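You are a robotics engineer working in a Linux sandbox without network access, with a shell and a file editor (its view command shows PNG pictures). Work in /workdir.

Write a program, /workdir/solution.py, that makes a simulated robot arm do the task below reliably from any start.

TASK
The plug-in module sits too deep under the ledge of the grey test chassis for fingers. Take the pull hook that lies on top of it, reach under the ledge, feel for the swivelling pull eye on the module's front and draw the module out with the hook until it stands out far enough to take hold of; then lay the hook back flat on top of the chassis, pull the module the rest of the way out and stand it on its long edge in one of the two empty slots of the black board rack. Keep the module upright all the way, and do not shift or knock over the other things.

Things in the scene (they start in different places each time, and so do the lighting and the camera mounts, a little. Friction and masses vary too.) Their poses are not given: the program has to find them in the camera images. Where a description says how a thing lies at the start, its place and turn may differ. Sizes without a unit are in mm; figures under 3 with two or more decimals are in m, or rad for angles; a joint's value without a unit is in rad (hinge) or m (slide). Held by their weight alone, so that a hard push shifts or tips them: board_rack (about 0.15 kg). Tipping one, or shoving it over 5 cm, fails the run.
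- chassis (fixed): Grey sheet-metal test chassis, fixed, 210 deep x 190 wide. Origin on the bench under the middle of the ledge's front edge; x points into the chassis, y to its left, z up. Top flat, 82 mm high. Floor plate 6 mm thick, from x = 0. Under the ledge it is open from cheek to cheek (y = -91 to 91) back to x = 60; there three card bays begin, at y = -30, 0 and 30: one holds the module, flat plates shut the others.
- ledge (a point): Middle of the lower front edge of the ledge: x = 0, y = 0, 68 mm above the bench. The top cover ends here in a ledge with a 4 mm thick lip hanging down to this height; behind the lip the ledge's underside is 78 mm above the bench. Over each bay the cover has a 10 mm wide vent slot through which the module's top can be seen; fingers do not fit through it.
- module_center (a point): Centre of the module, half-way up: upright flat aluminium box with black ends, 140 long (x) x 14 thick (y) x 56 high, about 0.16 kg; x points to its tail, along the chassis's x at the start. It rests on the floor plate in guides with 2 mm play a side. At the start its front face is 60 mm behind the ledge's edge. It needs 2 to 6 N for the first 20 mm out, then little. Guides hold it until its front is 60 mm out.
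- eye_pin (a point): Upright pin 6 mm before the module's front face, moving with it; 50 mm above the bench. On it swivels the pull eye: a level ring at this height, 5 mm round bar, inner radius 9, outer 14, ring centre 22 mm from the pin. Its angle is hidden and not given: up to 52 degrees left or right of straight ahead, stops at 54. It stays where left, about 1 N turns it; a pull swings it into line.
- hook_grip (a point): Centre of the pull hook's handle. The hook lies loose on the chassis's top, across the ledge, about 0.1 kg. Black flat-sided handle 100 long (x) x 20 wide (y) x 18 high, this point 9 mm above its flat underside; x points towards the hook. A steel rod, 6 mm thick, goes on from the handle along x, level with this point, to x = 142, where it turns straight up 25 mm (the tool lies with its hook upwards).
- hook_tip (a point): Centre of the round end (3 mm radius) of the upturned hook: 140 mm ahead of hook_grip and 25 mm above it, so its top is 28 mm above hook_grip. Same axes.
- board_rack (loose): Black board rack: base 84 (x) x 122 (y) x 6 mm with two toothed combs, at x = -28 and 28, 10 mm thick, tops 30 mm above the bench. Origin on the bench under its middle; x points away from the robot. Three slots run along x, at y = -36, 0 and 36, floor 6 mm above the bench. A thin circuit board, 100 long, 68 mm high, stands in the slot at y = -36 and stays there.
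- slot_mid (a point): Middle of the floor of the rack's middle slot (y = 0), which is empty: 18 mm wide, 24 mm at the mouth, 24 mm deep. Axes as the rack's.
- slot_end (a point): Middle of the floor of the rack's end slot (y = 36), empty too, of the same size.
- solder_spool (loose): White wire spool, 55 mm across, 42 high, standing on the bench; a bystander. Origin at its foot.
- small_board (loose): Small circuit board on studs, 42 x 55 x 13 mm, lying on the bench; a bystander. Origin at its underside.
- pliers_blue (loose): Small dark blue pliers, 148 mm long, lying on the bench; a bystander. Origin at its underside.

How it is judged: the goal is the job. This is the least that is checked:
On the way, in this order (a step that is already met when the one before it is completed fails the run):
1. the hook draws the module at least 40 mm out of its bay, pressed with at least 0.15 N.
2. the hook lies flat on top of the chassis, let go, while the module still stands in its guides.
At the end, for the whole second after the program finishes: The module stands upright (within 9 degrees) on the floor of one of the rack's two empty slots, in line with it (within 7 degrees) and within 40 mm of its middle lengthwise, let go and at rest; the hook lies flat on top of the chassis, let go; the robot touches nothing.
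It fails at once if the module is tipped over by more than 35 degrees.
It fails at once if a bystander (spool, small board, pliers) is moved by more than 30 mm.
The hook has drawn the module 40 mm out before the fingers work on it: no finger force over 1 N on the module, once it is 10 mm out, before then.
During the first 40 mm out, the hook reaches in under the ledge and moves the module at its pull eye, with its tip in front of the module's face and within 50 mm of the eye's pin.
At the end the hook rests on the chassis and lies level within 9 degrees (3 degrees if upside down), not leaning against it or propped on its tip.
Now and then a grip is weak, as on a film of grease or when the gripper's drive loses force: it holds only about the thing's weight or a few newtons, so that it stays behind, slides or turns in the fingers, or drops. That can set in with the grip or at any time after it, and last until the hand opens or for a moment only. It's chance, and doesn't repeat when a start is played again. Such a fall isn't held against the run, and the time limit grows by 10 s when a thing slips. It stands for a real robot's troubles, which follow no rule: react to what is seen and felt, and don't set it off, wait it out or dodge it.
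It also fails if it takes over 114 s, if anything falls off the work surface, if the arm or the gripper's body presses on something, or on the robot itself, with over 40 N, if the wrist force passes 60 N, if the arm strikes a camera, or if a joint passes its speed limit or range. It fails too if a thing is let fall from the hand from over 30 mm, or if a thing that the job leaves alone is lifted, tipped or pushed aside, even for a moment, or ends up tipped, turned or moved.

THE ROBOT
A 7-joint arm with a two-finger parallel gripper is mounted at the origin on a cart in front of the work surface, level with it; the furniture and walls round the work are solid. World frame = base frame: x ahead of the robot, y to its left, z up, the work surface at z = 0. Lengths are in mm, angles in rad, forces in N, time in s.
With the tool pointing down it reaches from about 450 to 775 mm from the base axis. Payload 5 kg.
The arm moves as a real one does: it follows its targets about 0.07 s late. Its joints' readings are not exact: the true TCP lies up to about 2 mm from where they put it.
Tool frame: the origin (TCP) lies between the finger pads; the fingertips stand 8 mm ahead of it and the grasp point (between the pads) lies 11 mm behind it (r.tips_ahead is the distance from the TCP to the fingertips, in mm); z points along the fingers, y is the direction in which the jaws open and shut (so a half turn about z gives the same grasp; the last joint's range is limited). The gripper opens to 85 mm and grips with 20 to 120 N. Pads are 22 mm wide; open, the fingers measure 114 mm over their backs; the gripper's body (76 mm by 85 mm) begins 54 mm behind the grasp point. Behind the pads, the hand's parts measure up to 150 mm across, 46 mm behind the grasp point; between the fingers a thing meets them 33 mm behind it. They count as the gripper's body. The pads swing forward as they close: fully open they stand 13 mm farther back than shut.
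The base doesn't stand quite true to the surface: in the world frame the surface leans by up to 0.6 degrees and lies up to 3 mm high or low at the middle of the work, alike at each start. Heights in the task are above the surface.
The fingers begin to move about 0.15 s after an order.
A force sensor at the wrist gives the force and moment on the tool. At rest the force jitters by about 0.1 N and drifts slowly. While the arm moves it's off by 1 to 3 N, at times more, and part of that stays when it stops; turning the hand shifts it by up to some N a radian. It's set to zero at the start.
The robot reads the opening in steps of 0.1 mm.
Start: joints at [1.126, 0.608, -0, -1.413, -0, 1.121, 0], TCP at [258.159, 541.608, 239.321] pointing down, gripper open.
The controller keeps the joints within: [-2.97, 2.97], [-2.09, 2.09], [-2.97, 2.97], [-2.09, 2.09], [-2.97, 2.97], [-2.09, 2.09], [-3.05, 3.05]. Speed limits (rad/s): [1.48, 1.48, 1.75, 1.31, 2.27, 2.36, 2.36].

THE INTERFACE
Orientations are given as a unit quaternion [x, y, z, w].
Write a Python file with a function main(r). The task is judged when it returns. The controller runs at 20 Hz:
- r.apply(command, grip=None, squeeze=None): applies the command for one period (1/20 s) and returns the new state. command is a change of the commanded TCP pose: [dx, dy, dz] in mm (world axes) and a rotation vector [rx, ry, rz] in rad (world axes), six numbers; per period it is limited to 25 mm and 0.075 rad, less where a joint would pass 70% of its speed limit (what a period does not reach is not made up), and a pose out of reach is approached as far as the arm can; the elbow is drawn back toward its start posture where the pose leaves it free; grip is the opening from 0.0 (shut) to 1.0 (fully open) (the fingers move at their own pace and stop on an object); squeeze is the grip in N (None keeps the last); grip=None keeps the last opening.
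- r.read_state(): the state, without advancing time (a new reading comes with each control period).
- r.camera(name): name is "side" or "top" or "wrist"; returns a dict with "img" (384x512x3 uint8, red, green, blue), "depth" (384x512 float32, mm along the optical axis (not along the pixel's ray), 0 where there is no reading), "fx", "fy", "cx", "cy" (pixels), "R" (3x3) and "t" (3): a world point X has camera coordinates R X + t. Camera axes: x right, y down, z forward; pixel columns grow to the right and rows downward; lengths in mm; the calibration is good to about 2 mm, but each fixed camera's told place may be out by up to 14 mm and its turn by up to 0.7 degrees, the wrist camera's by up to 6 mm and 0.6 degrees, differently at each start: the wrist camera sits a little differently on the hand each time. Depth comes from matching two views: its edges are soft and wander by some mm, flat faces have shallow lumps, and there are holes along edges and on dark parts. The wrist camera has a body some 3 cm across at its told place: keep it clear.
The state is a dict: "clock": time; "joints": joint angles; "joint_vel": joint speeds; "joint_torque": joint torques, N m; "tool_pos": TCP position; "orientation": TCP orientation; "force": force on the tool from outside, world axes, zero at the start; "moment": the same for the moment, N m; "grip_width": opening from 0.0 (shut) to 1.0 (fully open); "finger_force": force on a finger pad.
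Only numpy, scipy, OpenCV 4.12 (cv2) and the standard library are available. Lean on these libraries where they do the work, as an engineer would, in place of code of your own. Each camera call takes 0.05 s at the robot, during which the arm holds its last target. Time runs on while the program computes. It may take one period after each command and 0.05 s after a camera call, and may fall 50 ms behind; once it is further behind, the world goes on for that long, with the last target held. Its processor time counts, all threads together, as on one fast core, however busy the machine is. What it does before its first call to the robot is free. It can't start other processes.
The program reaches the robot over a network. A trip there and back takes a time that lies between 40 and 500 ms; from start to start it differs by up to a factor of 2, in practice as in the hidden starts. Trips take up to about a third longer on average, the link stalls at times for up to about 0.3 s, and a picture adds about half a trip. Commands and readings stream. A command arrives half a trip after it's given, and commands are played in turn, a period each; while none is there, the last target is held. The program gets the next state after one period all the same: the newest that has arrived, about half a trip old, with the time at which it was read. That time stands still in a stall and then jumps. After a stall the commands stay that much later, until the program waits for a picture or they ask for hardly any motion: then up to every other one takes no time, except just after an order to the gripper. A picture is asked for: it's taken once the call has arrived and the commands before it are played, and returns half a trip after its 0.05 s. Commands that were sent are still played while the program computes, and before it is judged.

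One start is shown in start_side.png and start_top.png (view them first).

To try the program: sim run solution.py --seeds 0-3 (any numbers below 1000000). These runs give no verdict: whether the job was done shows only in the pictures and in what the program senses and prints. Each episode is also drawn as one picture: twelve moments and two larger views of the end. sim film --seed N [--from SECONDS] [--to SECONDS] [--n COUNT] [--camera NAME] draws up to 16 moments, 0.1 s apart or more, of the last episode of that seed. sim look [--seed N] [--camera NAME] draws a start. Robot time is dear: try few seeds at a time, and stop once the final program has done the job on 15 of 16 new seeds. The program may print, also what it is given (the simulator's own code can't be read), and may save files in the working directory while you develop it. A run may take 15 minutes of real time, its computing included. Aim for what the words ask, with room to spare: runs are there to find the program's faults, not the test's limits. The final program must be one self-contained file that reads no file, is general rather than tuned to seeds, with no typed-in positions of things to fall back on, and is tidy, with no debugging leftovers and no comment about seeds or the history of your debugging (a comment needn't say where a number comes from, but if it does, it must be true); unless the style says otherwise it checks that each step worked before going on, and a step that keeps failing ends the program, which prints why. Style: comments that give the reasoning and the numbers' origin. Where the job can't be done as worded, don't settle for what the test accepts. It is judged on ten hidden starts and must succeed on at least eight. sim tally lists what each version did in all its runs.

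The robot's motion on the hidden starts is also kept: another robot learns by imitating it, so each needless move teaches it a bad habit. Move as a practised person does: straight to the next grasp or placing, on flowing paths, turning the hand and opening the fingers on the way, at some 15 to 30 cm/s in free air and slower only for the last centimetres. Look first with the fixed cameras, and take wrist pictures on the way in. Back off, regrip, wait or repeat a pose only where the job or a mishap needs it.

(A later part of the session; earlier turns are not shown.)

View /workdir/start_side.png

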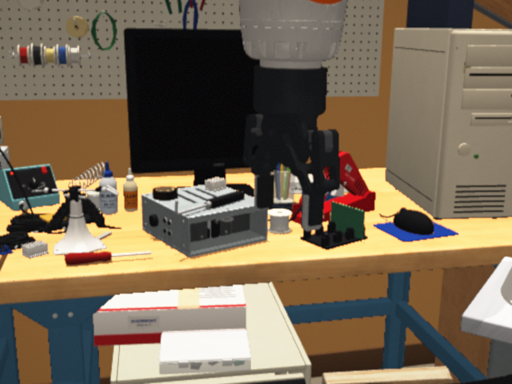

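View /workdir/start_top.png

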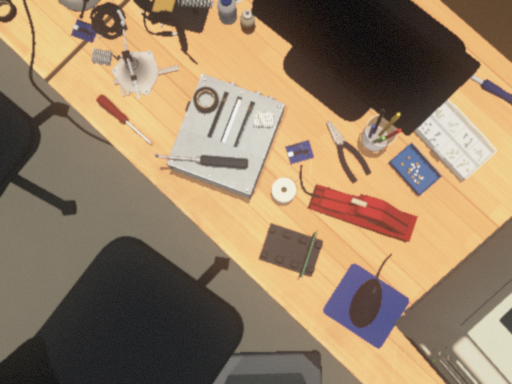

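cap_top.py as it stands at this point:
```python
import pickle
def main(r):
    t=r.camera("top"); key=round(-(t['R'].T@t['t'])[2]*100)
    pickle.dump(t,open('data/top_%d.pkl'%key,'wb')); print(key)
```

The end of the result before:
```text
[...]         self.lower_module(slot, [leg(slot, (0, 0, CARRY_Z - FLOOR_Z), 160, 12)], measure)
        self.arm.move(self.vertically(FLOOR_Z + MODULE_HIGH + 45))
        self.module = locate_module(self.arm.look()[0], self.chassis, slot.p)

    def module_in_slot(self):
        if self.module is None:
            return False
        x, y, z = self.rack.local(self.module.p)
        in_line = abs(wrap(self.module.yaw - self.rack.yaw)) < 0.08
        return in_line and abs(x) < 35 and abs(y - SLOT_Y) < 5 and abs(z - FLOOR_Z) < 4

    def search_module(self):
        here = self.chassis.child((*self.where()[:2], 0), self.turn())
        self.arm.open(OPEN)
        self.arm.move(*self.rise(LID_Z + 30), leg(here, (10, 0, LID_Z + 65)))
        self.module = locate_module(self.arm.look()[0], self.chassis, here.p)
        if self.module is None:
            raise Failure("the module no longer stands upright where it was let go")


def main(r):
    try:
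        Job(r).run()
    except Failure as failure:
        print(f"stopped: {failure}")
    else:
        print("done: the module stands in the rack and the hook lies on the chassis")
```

```bash
cd /workdir && cat > t18.py <<'E'
import numpy as np,keys,solution as S
S.MARGIN=80.; res=[]
for sd,t in keys.tops():
    V=S.Survey(S.Picture(t)); r=V.rack; row=[sd]
    for short in (44,0):
        P=S.along(S.leg(r,(-15,90,50)),S.leg(r,(0,36,50)),S.leg(r,(0,36,7.5)),S.leg(r,(0,36,70)))
        row+=[round(S.room([p],P,V.bystanders).min()) for p in ((83-short,15,15,37+119),(-short,43,75,37+50))]
    res.append(row)
res=np.array(res); print(res[:,1:].min(0)); print(res[np.argsort(res[:,1:].min(1))[:4]])
E
python3 t18.py; sim run solution.py --seeds 400-405 | grep -v drawn
```

```text
[74 80 47 41]
[[208  80  80  66  41]
 [  6  74  80  47  49]
 [206  80  80  80  49]
 [204  80  80  70  49]]
seed 400: ran (38.94 s, 0.08 s of it while the program computed)
  peaks (forces smoothed over 0.04 s; joint_speed as a share of its limit): {'wrist_N': 8.73, 'joint_speed': 0.52}
  printed:
    mishap while drawing the module with the hook: the hook slipped in the fingers
    mishap while standing the module in the rack: the module slipped in the fingers
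    done: the module stands in the rack and the hook lies on the chassis
seed 401: ran (5.58 s, 0.07 s of it while the program computed)
  peaks (forces smoothed over 0.04 s; joint_speed as a share of its limit): {'wrist_N': 1.96, 'joint_speed': 0.43}
  printed:
    stopped: something on the bench stands 11 mm into the module's only way out, and the job is to shift nothing
seed 402: ran (41.77 s, 0.07 s of it while the program computed)
  peaks (forces smoothed over 0.04 s; joint_speed as a share of its limit): {'wrist_N': 6.78, 'joint_speed': 0.5}
  printed:
    mishap while drawing the module with the hook: the hook slipped in the fingers
    done: the module stands in the rack and the hook lies on the chassis
seed 403: ran (27.6 s, 0.1 s of it while the program computed)
  peaks (forces smoothed over 0.04 s; joint_speed as a share of its limit): {'wrist_N': 6.15, 'joint_speed': 0.51}
  printed:
    done: the module stands in the rack and the hook lies on the chassis
seed 404: ran (26.4 s, 0.07 s of it while the program computed)
  peaks (forces smoothed over 0.04 s; joint_speed as a share of its limit): {'wrist_N': 6.21, 'joint_speed': 0.52}
  printed:
    done: the module stands in the rack and the hook lies on the chassis
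seed 405: ran (27.34 s, 0.08 s of it while the program computed)
  peaks (forces smoothed over 0.04 s; joint_speed as a share of its limit): {'wrist_N': 6.18, 'joint_speed': 0.5}
  printed:
    done: the module stands in the rack and the hook lies on the chassis
6 run
```

```bash
cd /workdir && ls -t pics | head -7; sim tally | tail -2; f=$(sim look --seed 401 --camera top | sed 's/picture: //'); python3 -c "
import cv2; im=cv2.imread('$f'); cv2.imwrite('a.png',cv2.resize(im[70:300,130:380],None,fx=3,fy=3,interpolation=cv2.INTER_CUBIC))"
```

View /workdir/a.png

```text
film_110_405.png
film_110_404.png
film_110_403.png
film_110_402.png
film_110_401.png
film_110_400.png
film_104_213.png
version 29, run_unhook.py: 1 runs, on seeds 343; peak wrist force 7 N, highest fall 1 mm, largest shift of a thing to be left alone 0 mm
version 30, solution.py as it stands: 6 runs, on seeds 400-405; peak wrist force 9 N, highest fall 1 mm, largest shift of a thing to be left alone 0 mm
```

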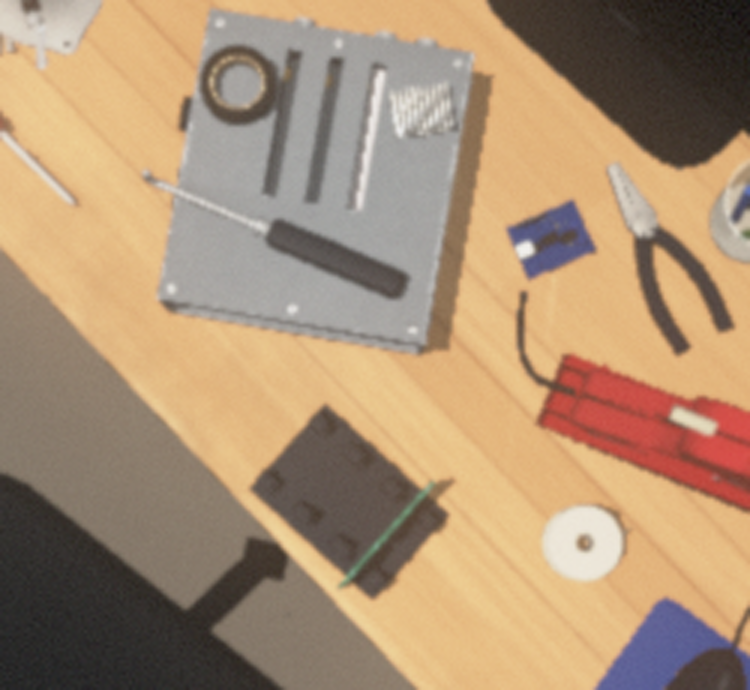

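```bash
cd /workdir && sim run cap_top.py --seeds 401 | grep -E "^seed|^    [0-9]" | sed 's/: ran.*//' | tr -d '\n' | tee -a keys.txt; echo; cat > t19.py <<'E'
import numpy as np,keys,solution as S
np.set_printoptions(precision=1,suppress=True,linewidth=200)
for sd,t in keys.tops():
    if sd not in (401,301,354,357): continue
    V=S.Survey(S.Picture(t)); c=V.chassis; bay=S.BAYS[np.argmax(V.vent_brightness())]
    obs=np.concatenate([V.bystanders,S.rack_obstacles(V.rack)]+[S.row(c,(2,y,76),(60,y,76),2) for y in (-93,93)])
    print(sd,bay,c.p,c.local(V.rack.p),np.degrees(V.rack.yaw-c.yaw),c.local(V.rack.world([(42,61,0),(-42,61,0),(28,56,30),(-28,56,30)]))[:,:2].ravel())
    for sk in (0,-.07,-.1,-.14,.07,.14):
        L=c.child((74,bay,0),sk)
        print(sk,[round(S.room([S.MODULE_PART],S.along(*[S.leg(L,(f+70-74,0,7.5))]*2),obs).min(),1) for f in (-30,-40,-52,-60,-70,-80,-85,-95)])
E
python3 t19.py
```

```text
seed 401    141319
301 0.0 [603.9  38.7   5.5] [-103.7 -154.4    1. ] -34.347395843915436 [ -34.6 -127.8 -103.9  -80.4  -48.9 -124.   -95.2  -92.4]
0 [np.float64(7.3), np.float64(-2.7), np.float64(-14.6), np.float64(-22.5), np.float64(-25.9), np.float64(-25.9), np.float64(-25.9), np.float64(-25.9)]
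-0.07 [np.float64(8.0), np.float64(-1.1), np.float64(-11.1), np.float64(-15.6), np.float64(-16.2), np.float64(-16.2), np.float64(-16.2), np.float64(-16.2)]
-0.1 [np.float64(8.0), np.float64(0.4), np.float64(-8.4), np.float64(-11.8), np.float64(-12.1), np.float64(-12.1), np.float64(-12.1), np.float64(-12.1)]
-0.14 [np.float64(8.0), np.float64(3.0), np.float64(-4.3), np.float64(-6.5), np.float64(-6.6), np.float64(-6.6), np.float64(-6.6), np.float64(-6.6)]
0.07 [np.float64(7.6), np.float64(-2.4), np.float64(-14.4), np.float64(-22.4), np.float64(-32.4), np.float64(-33.3), np.float64(-33.3), np.float64(-33.3)]
0.14 [np.float64(7.4), np.float64(-2.6), np.float64(-14.3), np.float64(-21.5), np.float64(-23.6), np.float64(-23.6), np.float64(-23.6), np.float64(-23.6)]
354 0.0 [593.9  58.8  12.5] [-145.7 -114.4    1.6] -34.07007418204605 [ -76.7  -87.4 -146.3  -40.3  -91.1  -83.7 -137.5  -52.3]
0 [np.float64(0.2), np.float64(-9.5), np.float64(-20.4), np.float64(-22.8), np.float64(-22.8), np.float64(-22.8), np.float64(-22.8), np.float64(-22.8)]
-0.07 [np.float64(2.1), np.float64(-6.2), np.float64(-13.0), np.float64(-13.7), np.float64(-13.7), np.float64(-13.7), np.float64(-13.7), np.float64(-13.7)]
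-0.1 [np.float64(3.6), np.float64(-3.9), np.float64(-9.4), np.float64(-9.8), np.float64(-9.8), np.float64(-9.8), np.float64(-9.8), np.float64(-9.8)]
-0.14 [np.float64(6.0), np.float64(-0.4), np.float64(-4.5), np.float64(-4.6), np.float64(-4.6), np.float64(-4.6), np.float64(-4.6), np.float64(-4.6)]
0.07 [np.float64(0.3), np.float64(-9.7), np.float64(-21.7), np.float64(-29.7), np.float64(-32.0), np.float64(-32.0), np.float64(-32.0), np.float64(-32.0)]
0.14 [np.float64(0.2), np.float64(-9.8), np.float64(-21.8), np.float64(-27.7), np.float64(-27.7), np.float64(-27.7), np.float64(-27.7), np.float64(-27.7)]
357 0.0 [611.2  46.1 -10. ] [-124.7 -171.8    1.9] -29.78867426574224 [ -57.9 -139.8 -130.8  -98.   -72.6 -137.1 -121.2 -109.3]
0 [np.float64(3.9), np.float64(-6.1), np.float64(-18.1), np.float64(-26.1), np.float64(-28.2), np.float64(-28.2), np.float64(-28.2), np.float64(-28.2)]
-0.07 [np.float64(4.0), np.float64(-6.0), np.float64(-18.0), np.float64(-26.0), np.float64(-31.3), np.float64(-31.3), np.float64(-31.3), np.float64(-31.3)]
-0.1 [np.float64(3.8), np.float64(-6.2), np.float64(-18.2), np.float64(-26.2), np.float64(-27.3), np.float64(-27.3), np.float64(-27.3), np.float64(-27.3)]
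-0.14 [np.float64(3.9), np.float64(-5.8), np.float64(-17.0), np.float64(-21.8), np.float64(-21.9), np.float64(-21.9), np.float64(-21.9), np.float64(-21.9)]
0.07 [np.float64(4.3), np.float64(-5.1), np.float64(-15.2), np.float64(-18.7), np.float64(-18.7), np.float64(-18.7), np.float64(-18.7), np.float64(-18.7)]
0.14 [np.float64(6.8), np.float64(-1.1), np.float64(-8.0), np.float64(-9.3), np.float64(-9.3), np.float64(-9.3), np.float64(-9.3), np.float64(-9.3)]
401 -30.0 [629.   75.8   7.2] [-115.   -59.6    0.3] -32.0461823485858 [ -47.1  -30.1 -118.3   14.4  -61.6  -27.  -109.1    2.8]
0 [np.float64(8.0), np.float64(7.8), np.float64(2.4), np.float64(-3.4), np.float64(-10.1), np.float64(-10.1), np.float64(-10.1), np.float64(-10.1)]
-0.07 [np.float64(8.0), np.float64(7.8), np.float64(2.4), np.float64(-3.5), np.float64(-5.6), np.float64(-5.6), np.float64(-5.6), np.float64(-5.6)]
-0.1 [np.float64(8.0), np.float64(8.0), np.float64(2.4), np.float64(-1.3), np.float64(-1.5), np.float64(-1.5), np.float64(-1.5), np.float64(-1.5)]
-0.14 [np.float64(8.0), np.float64(8.0), np.float64(6.9), np.float64(3.8), np.float64(2.4), np.float64(2.4), np.float64(2.4), np.float64(2.4)]
0.07 [np.float64(8.0), np.float64(7.6), np.float64(2.4), np.float64(-0.4), np.float64(-7.0), np.float64(-10.2), np.float64(-10.2), np.float64(-10.2)]
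0.14 [np.float64(8.0), np.float64(8.0), np.float64(2.4), np.float64(2.4), np.float64(-3.1), np.float64(-8.1), np.float64(-11.2), np.float64(-11.4)]
```

```bash
cd /workdir && sim run solution.py --seeds 406-410 | grep -v drawn; sim tally | tail -1
```

View /workdir/pics/film_110_402.png

```text
seed 406: ran (25.32 s, 0.07 s of it while the program computed)
  peaks (forces smoothed over 0.04 s; joint_speed as a share of its limit): {'wrist_N': 6.42, 'joint_speed': 0.51}
  printed:
    done: the module stands in the rack and the hook lies on the chassis
seed 407: ran (26.15 s, 0.07 s of it while the program computed)
  peaks (forces smoothed over 0.04 s; joint_speed as a share of its limit): {'wrist_N': 6.23, 'joint_speed': 0.5}
  printed:
    done: the module stands in the rack and the hook lies on the chassis
seed 408: ran (26.86 s, 0.08 s of it while the program computed)
  peaks (forces smoothed over 0.04 s; joint_speed as a share of its limit): {'wrist_N': 6.53, 'joint_speed': 0.53}
  printed:
    done: the module stands in the rack and the hook lies on the chassis
seed 409: ran (26.97 s, 0.07 s of it while the program computed)
  peaks (forces smoothed over 0.04 s; joint_speed as a share of its limit): {'wrist_N': 6.66, 'joint_speed': 0.51}
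  printed:
    done: the module stands in the rack and the hook lies on the chassis
seed 410: ran (27.0 s, 0.05 s of it while the program computed)
  peaks (forces smoothed over 0.04 s; joint_speed as a share of its limit): {'wrist_N': 5.91, 'joint_speed': 0.53}
  printed:
    done: the module stands in the rack and the hook lies on the chassis
5 run
version 30, solution.py as it stands: 11 runs, on seeds 400-410; peak wrist force 9 N, highest fall 1 mm, largest shift of a thing to be left alone 0 mm
```

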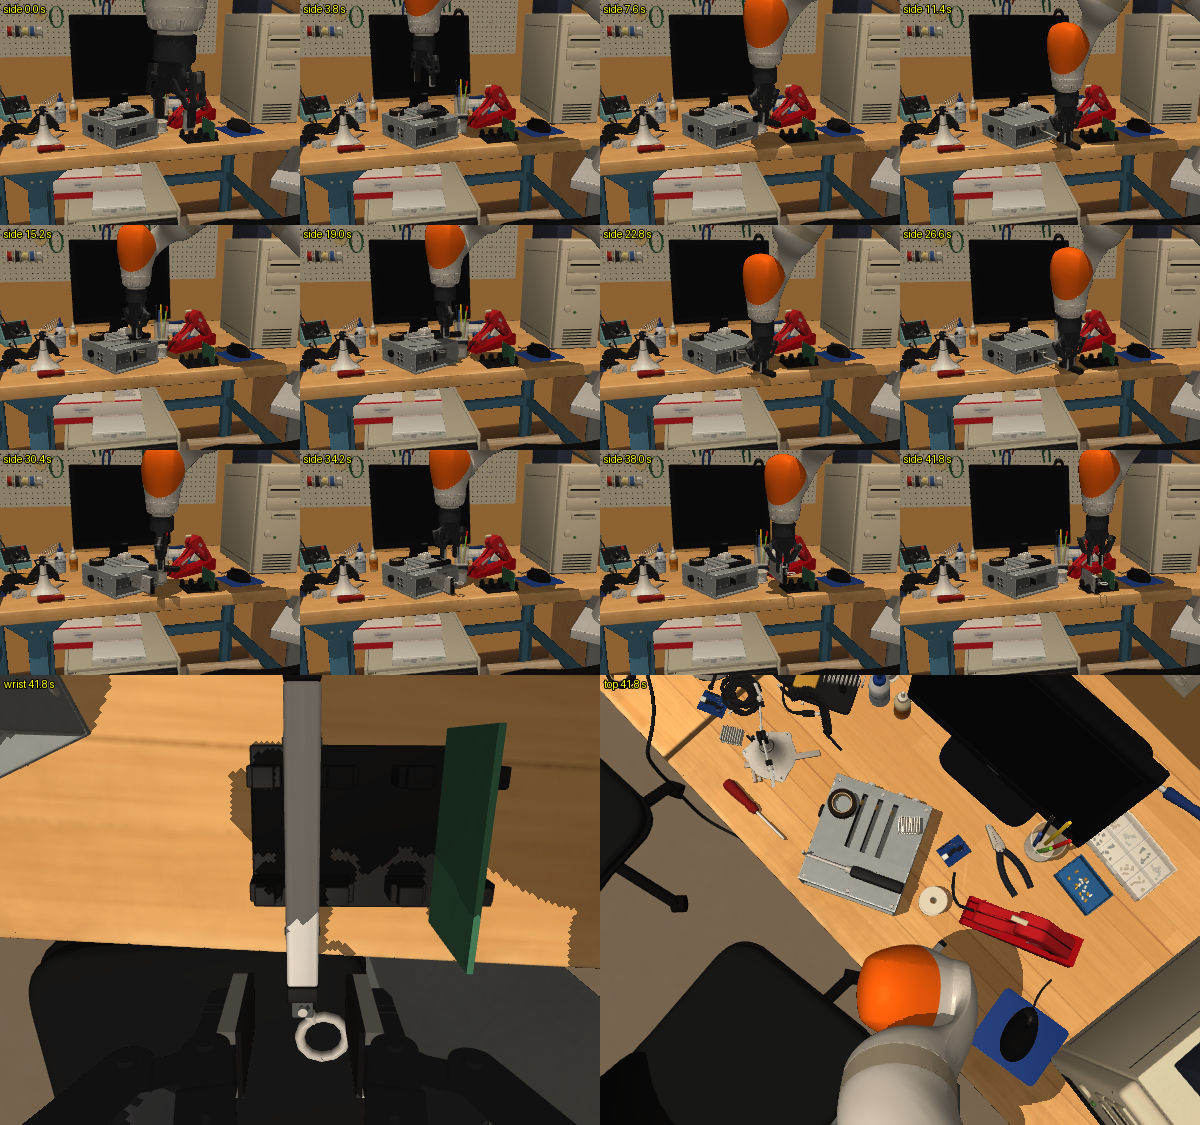

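```bash
cd /workdir && sim run solution.py --seeds 411-415 | grep -v drawn; sim tally | tail -1; python3 - <<'E'
import glob,cv2,numpy as np,os
ims=[]
for s in range(400,416):
    f=max(glob.glob('pics/film_*_%d.png'%s),key=os.path.getmtime); im=cv2.imread(f)[675:]
    t=np.hstack([cv2.resize(im[:,:600],(300,225),interpolation=cv2.INTER_AREA),im[70:295,770:1000]]); cv2.putText(t,str(s),(4,218),0,.6,(255,255,255),2); ims.append(t)
cv2.imwrite('a.png',np.vstack([np.hstack(ims[i:i+4]) for i in range(0,16,4)]))
E
```

View /workdir/a.png

```text
seed 411: ran (25.94 s, 0.07 s of it while the program computed)
  peaks (forces smoothed over 0.04 s; joint_speed as a share of its limit): {'wrist_N': 6.46, 'joint_speed': 0.49}
  printed:
    done: the module stands in the rack and the hook lies on the chassis
seed 412: ran (28.11 s, 0.09 s of it while the program computed)
  peaks (forces smoothed over 0.04 s; joint_speed as a share of its limit): {'wrist_N': 6.0, 'joint_speed': 0.51}
  printed:
    done: the module stands in the rack and the hook lies on the chassis
seed 413: ran (27.21 s, 0.08 s of it while the program computed)
  peaks (forces smoothed over 0.04 s; joint_speed as a share of its limit): {'wrist_N': 7.37, 'joint_speed': 0.51}
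  printed:
    done: the module stands in the rack and the hook lies on the chassis
seed 414: ran (27.23 s, 0.07 s of it while the program computed)
  peaks (forces smoothed over 0.04 s; joint_speed as a share of its limit): {'wrist_N': 6.46, 'joint_speed': 0.52}
  printed:
    done: the module stands in the rack and the hook lies on the chassis
seed 415: ran (25.59 s, 0.08 s of it while the program computed)
  peaks (forces smoothed over 0.04 s; joint_speed as a share of its limit): {'wrist_N': 5.98, 'joint_speed': 0.51}
  printed:
    done: the module stands in the rack and the hook lies on the chassis
5 run
version 30, solution.py as it stands: 16 runs, on seeds 400-415; peak wrist force 9 N, highest fall 1 mm, largest shift of a thing to be left alone 0 mm
```

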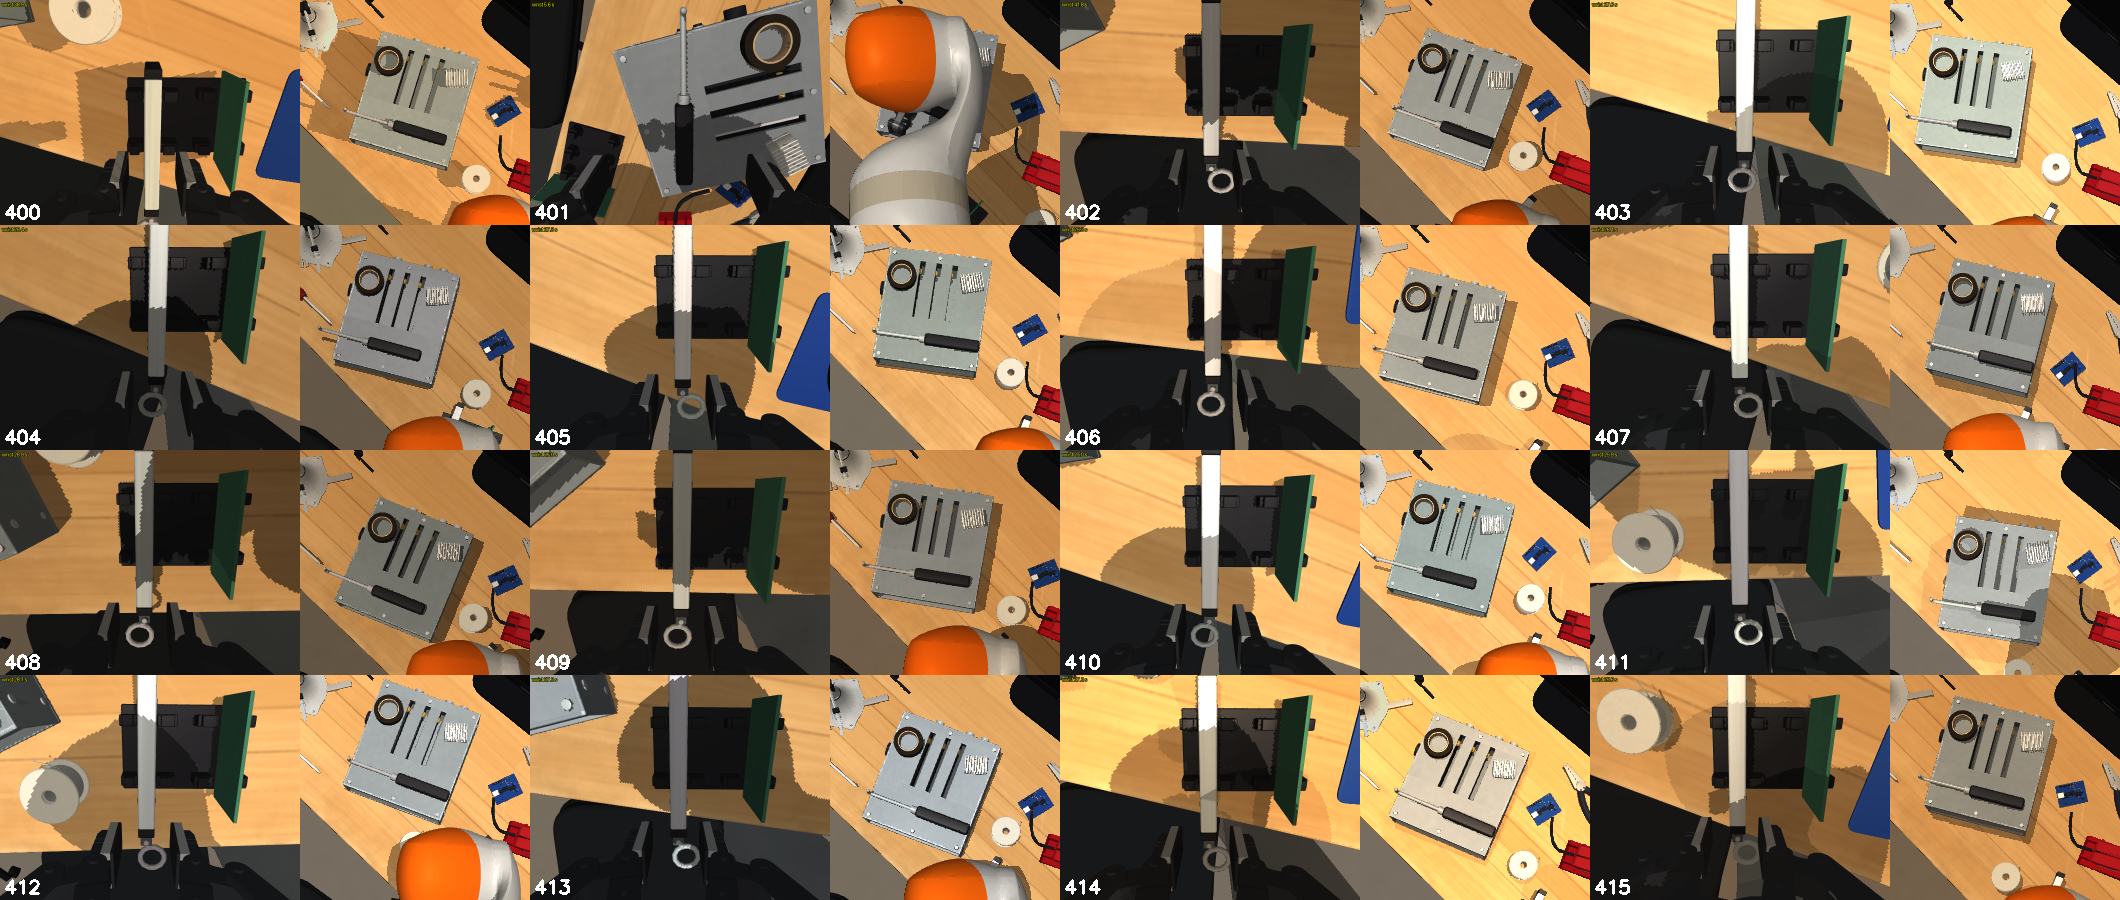

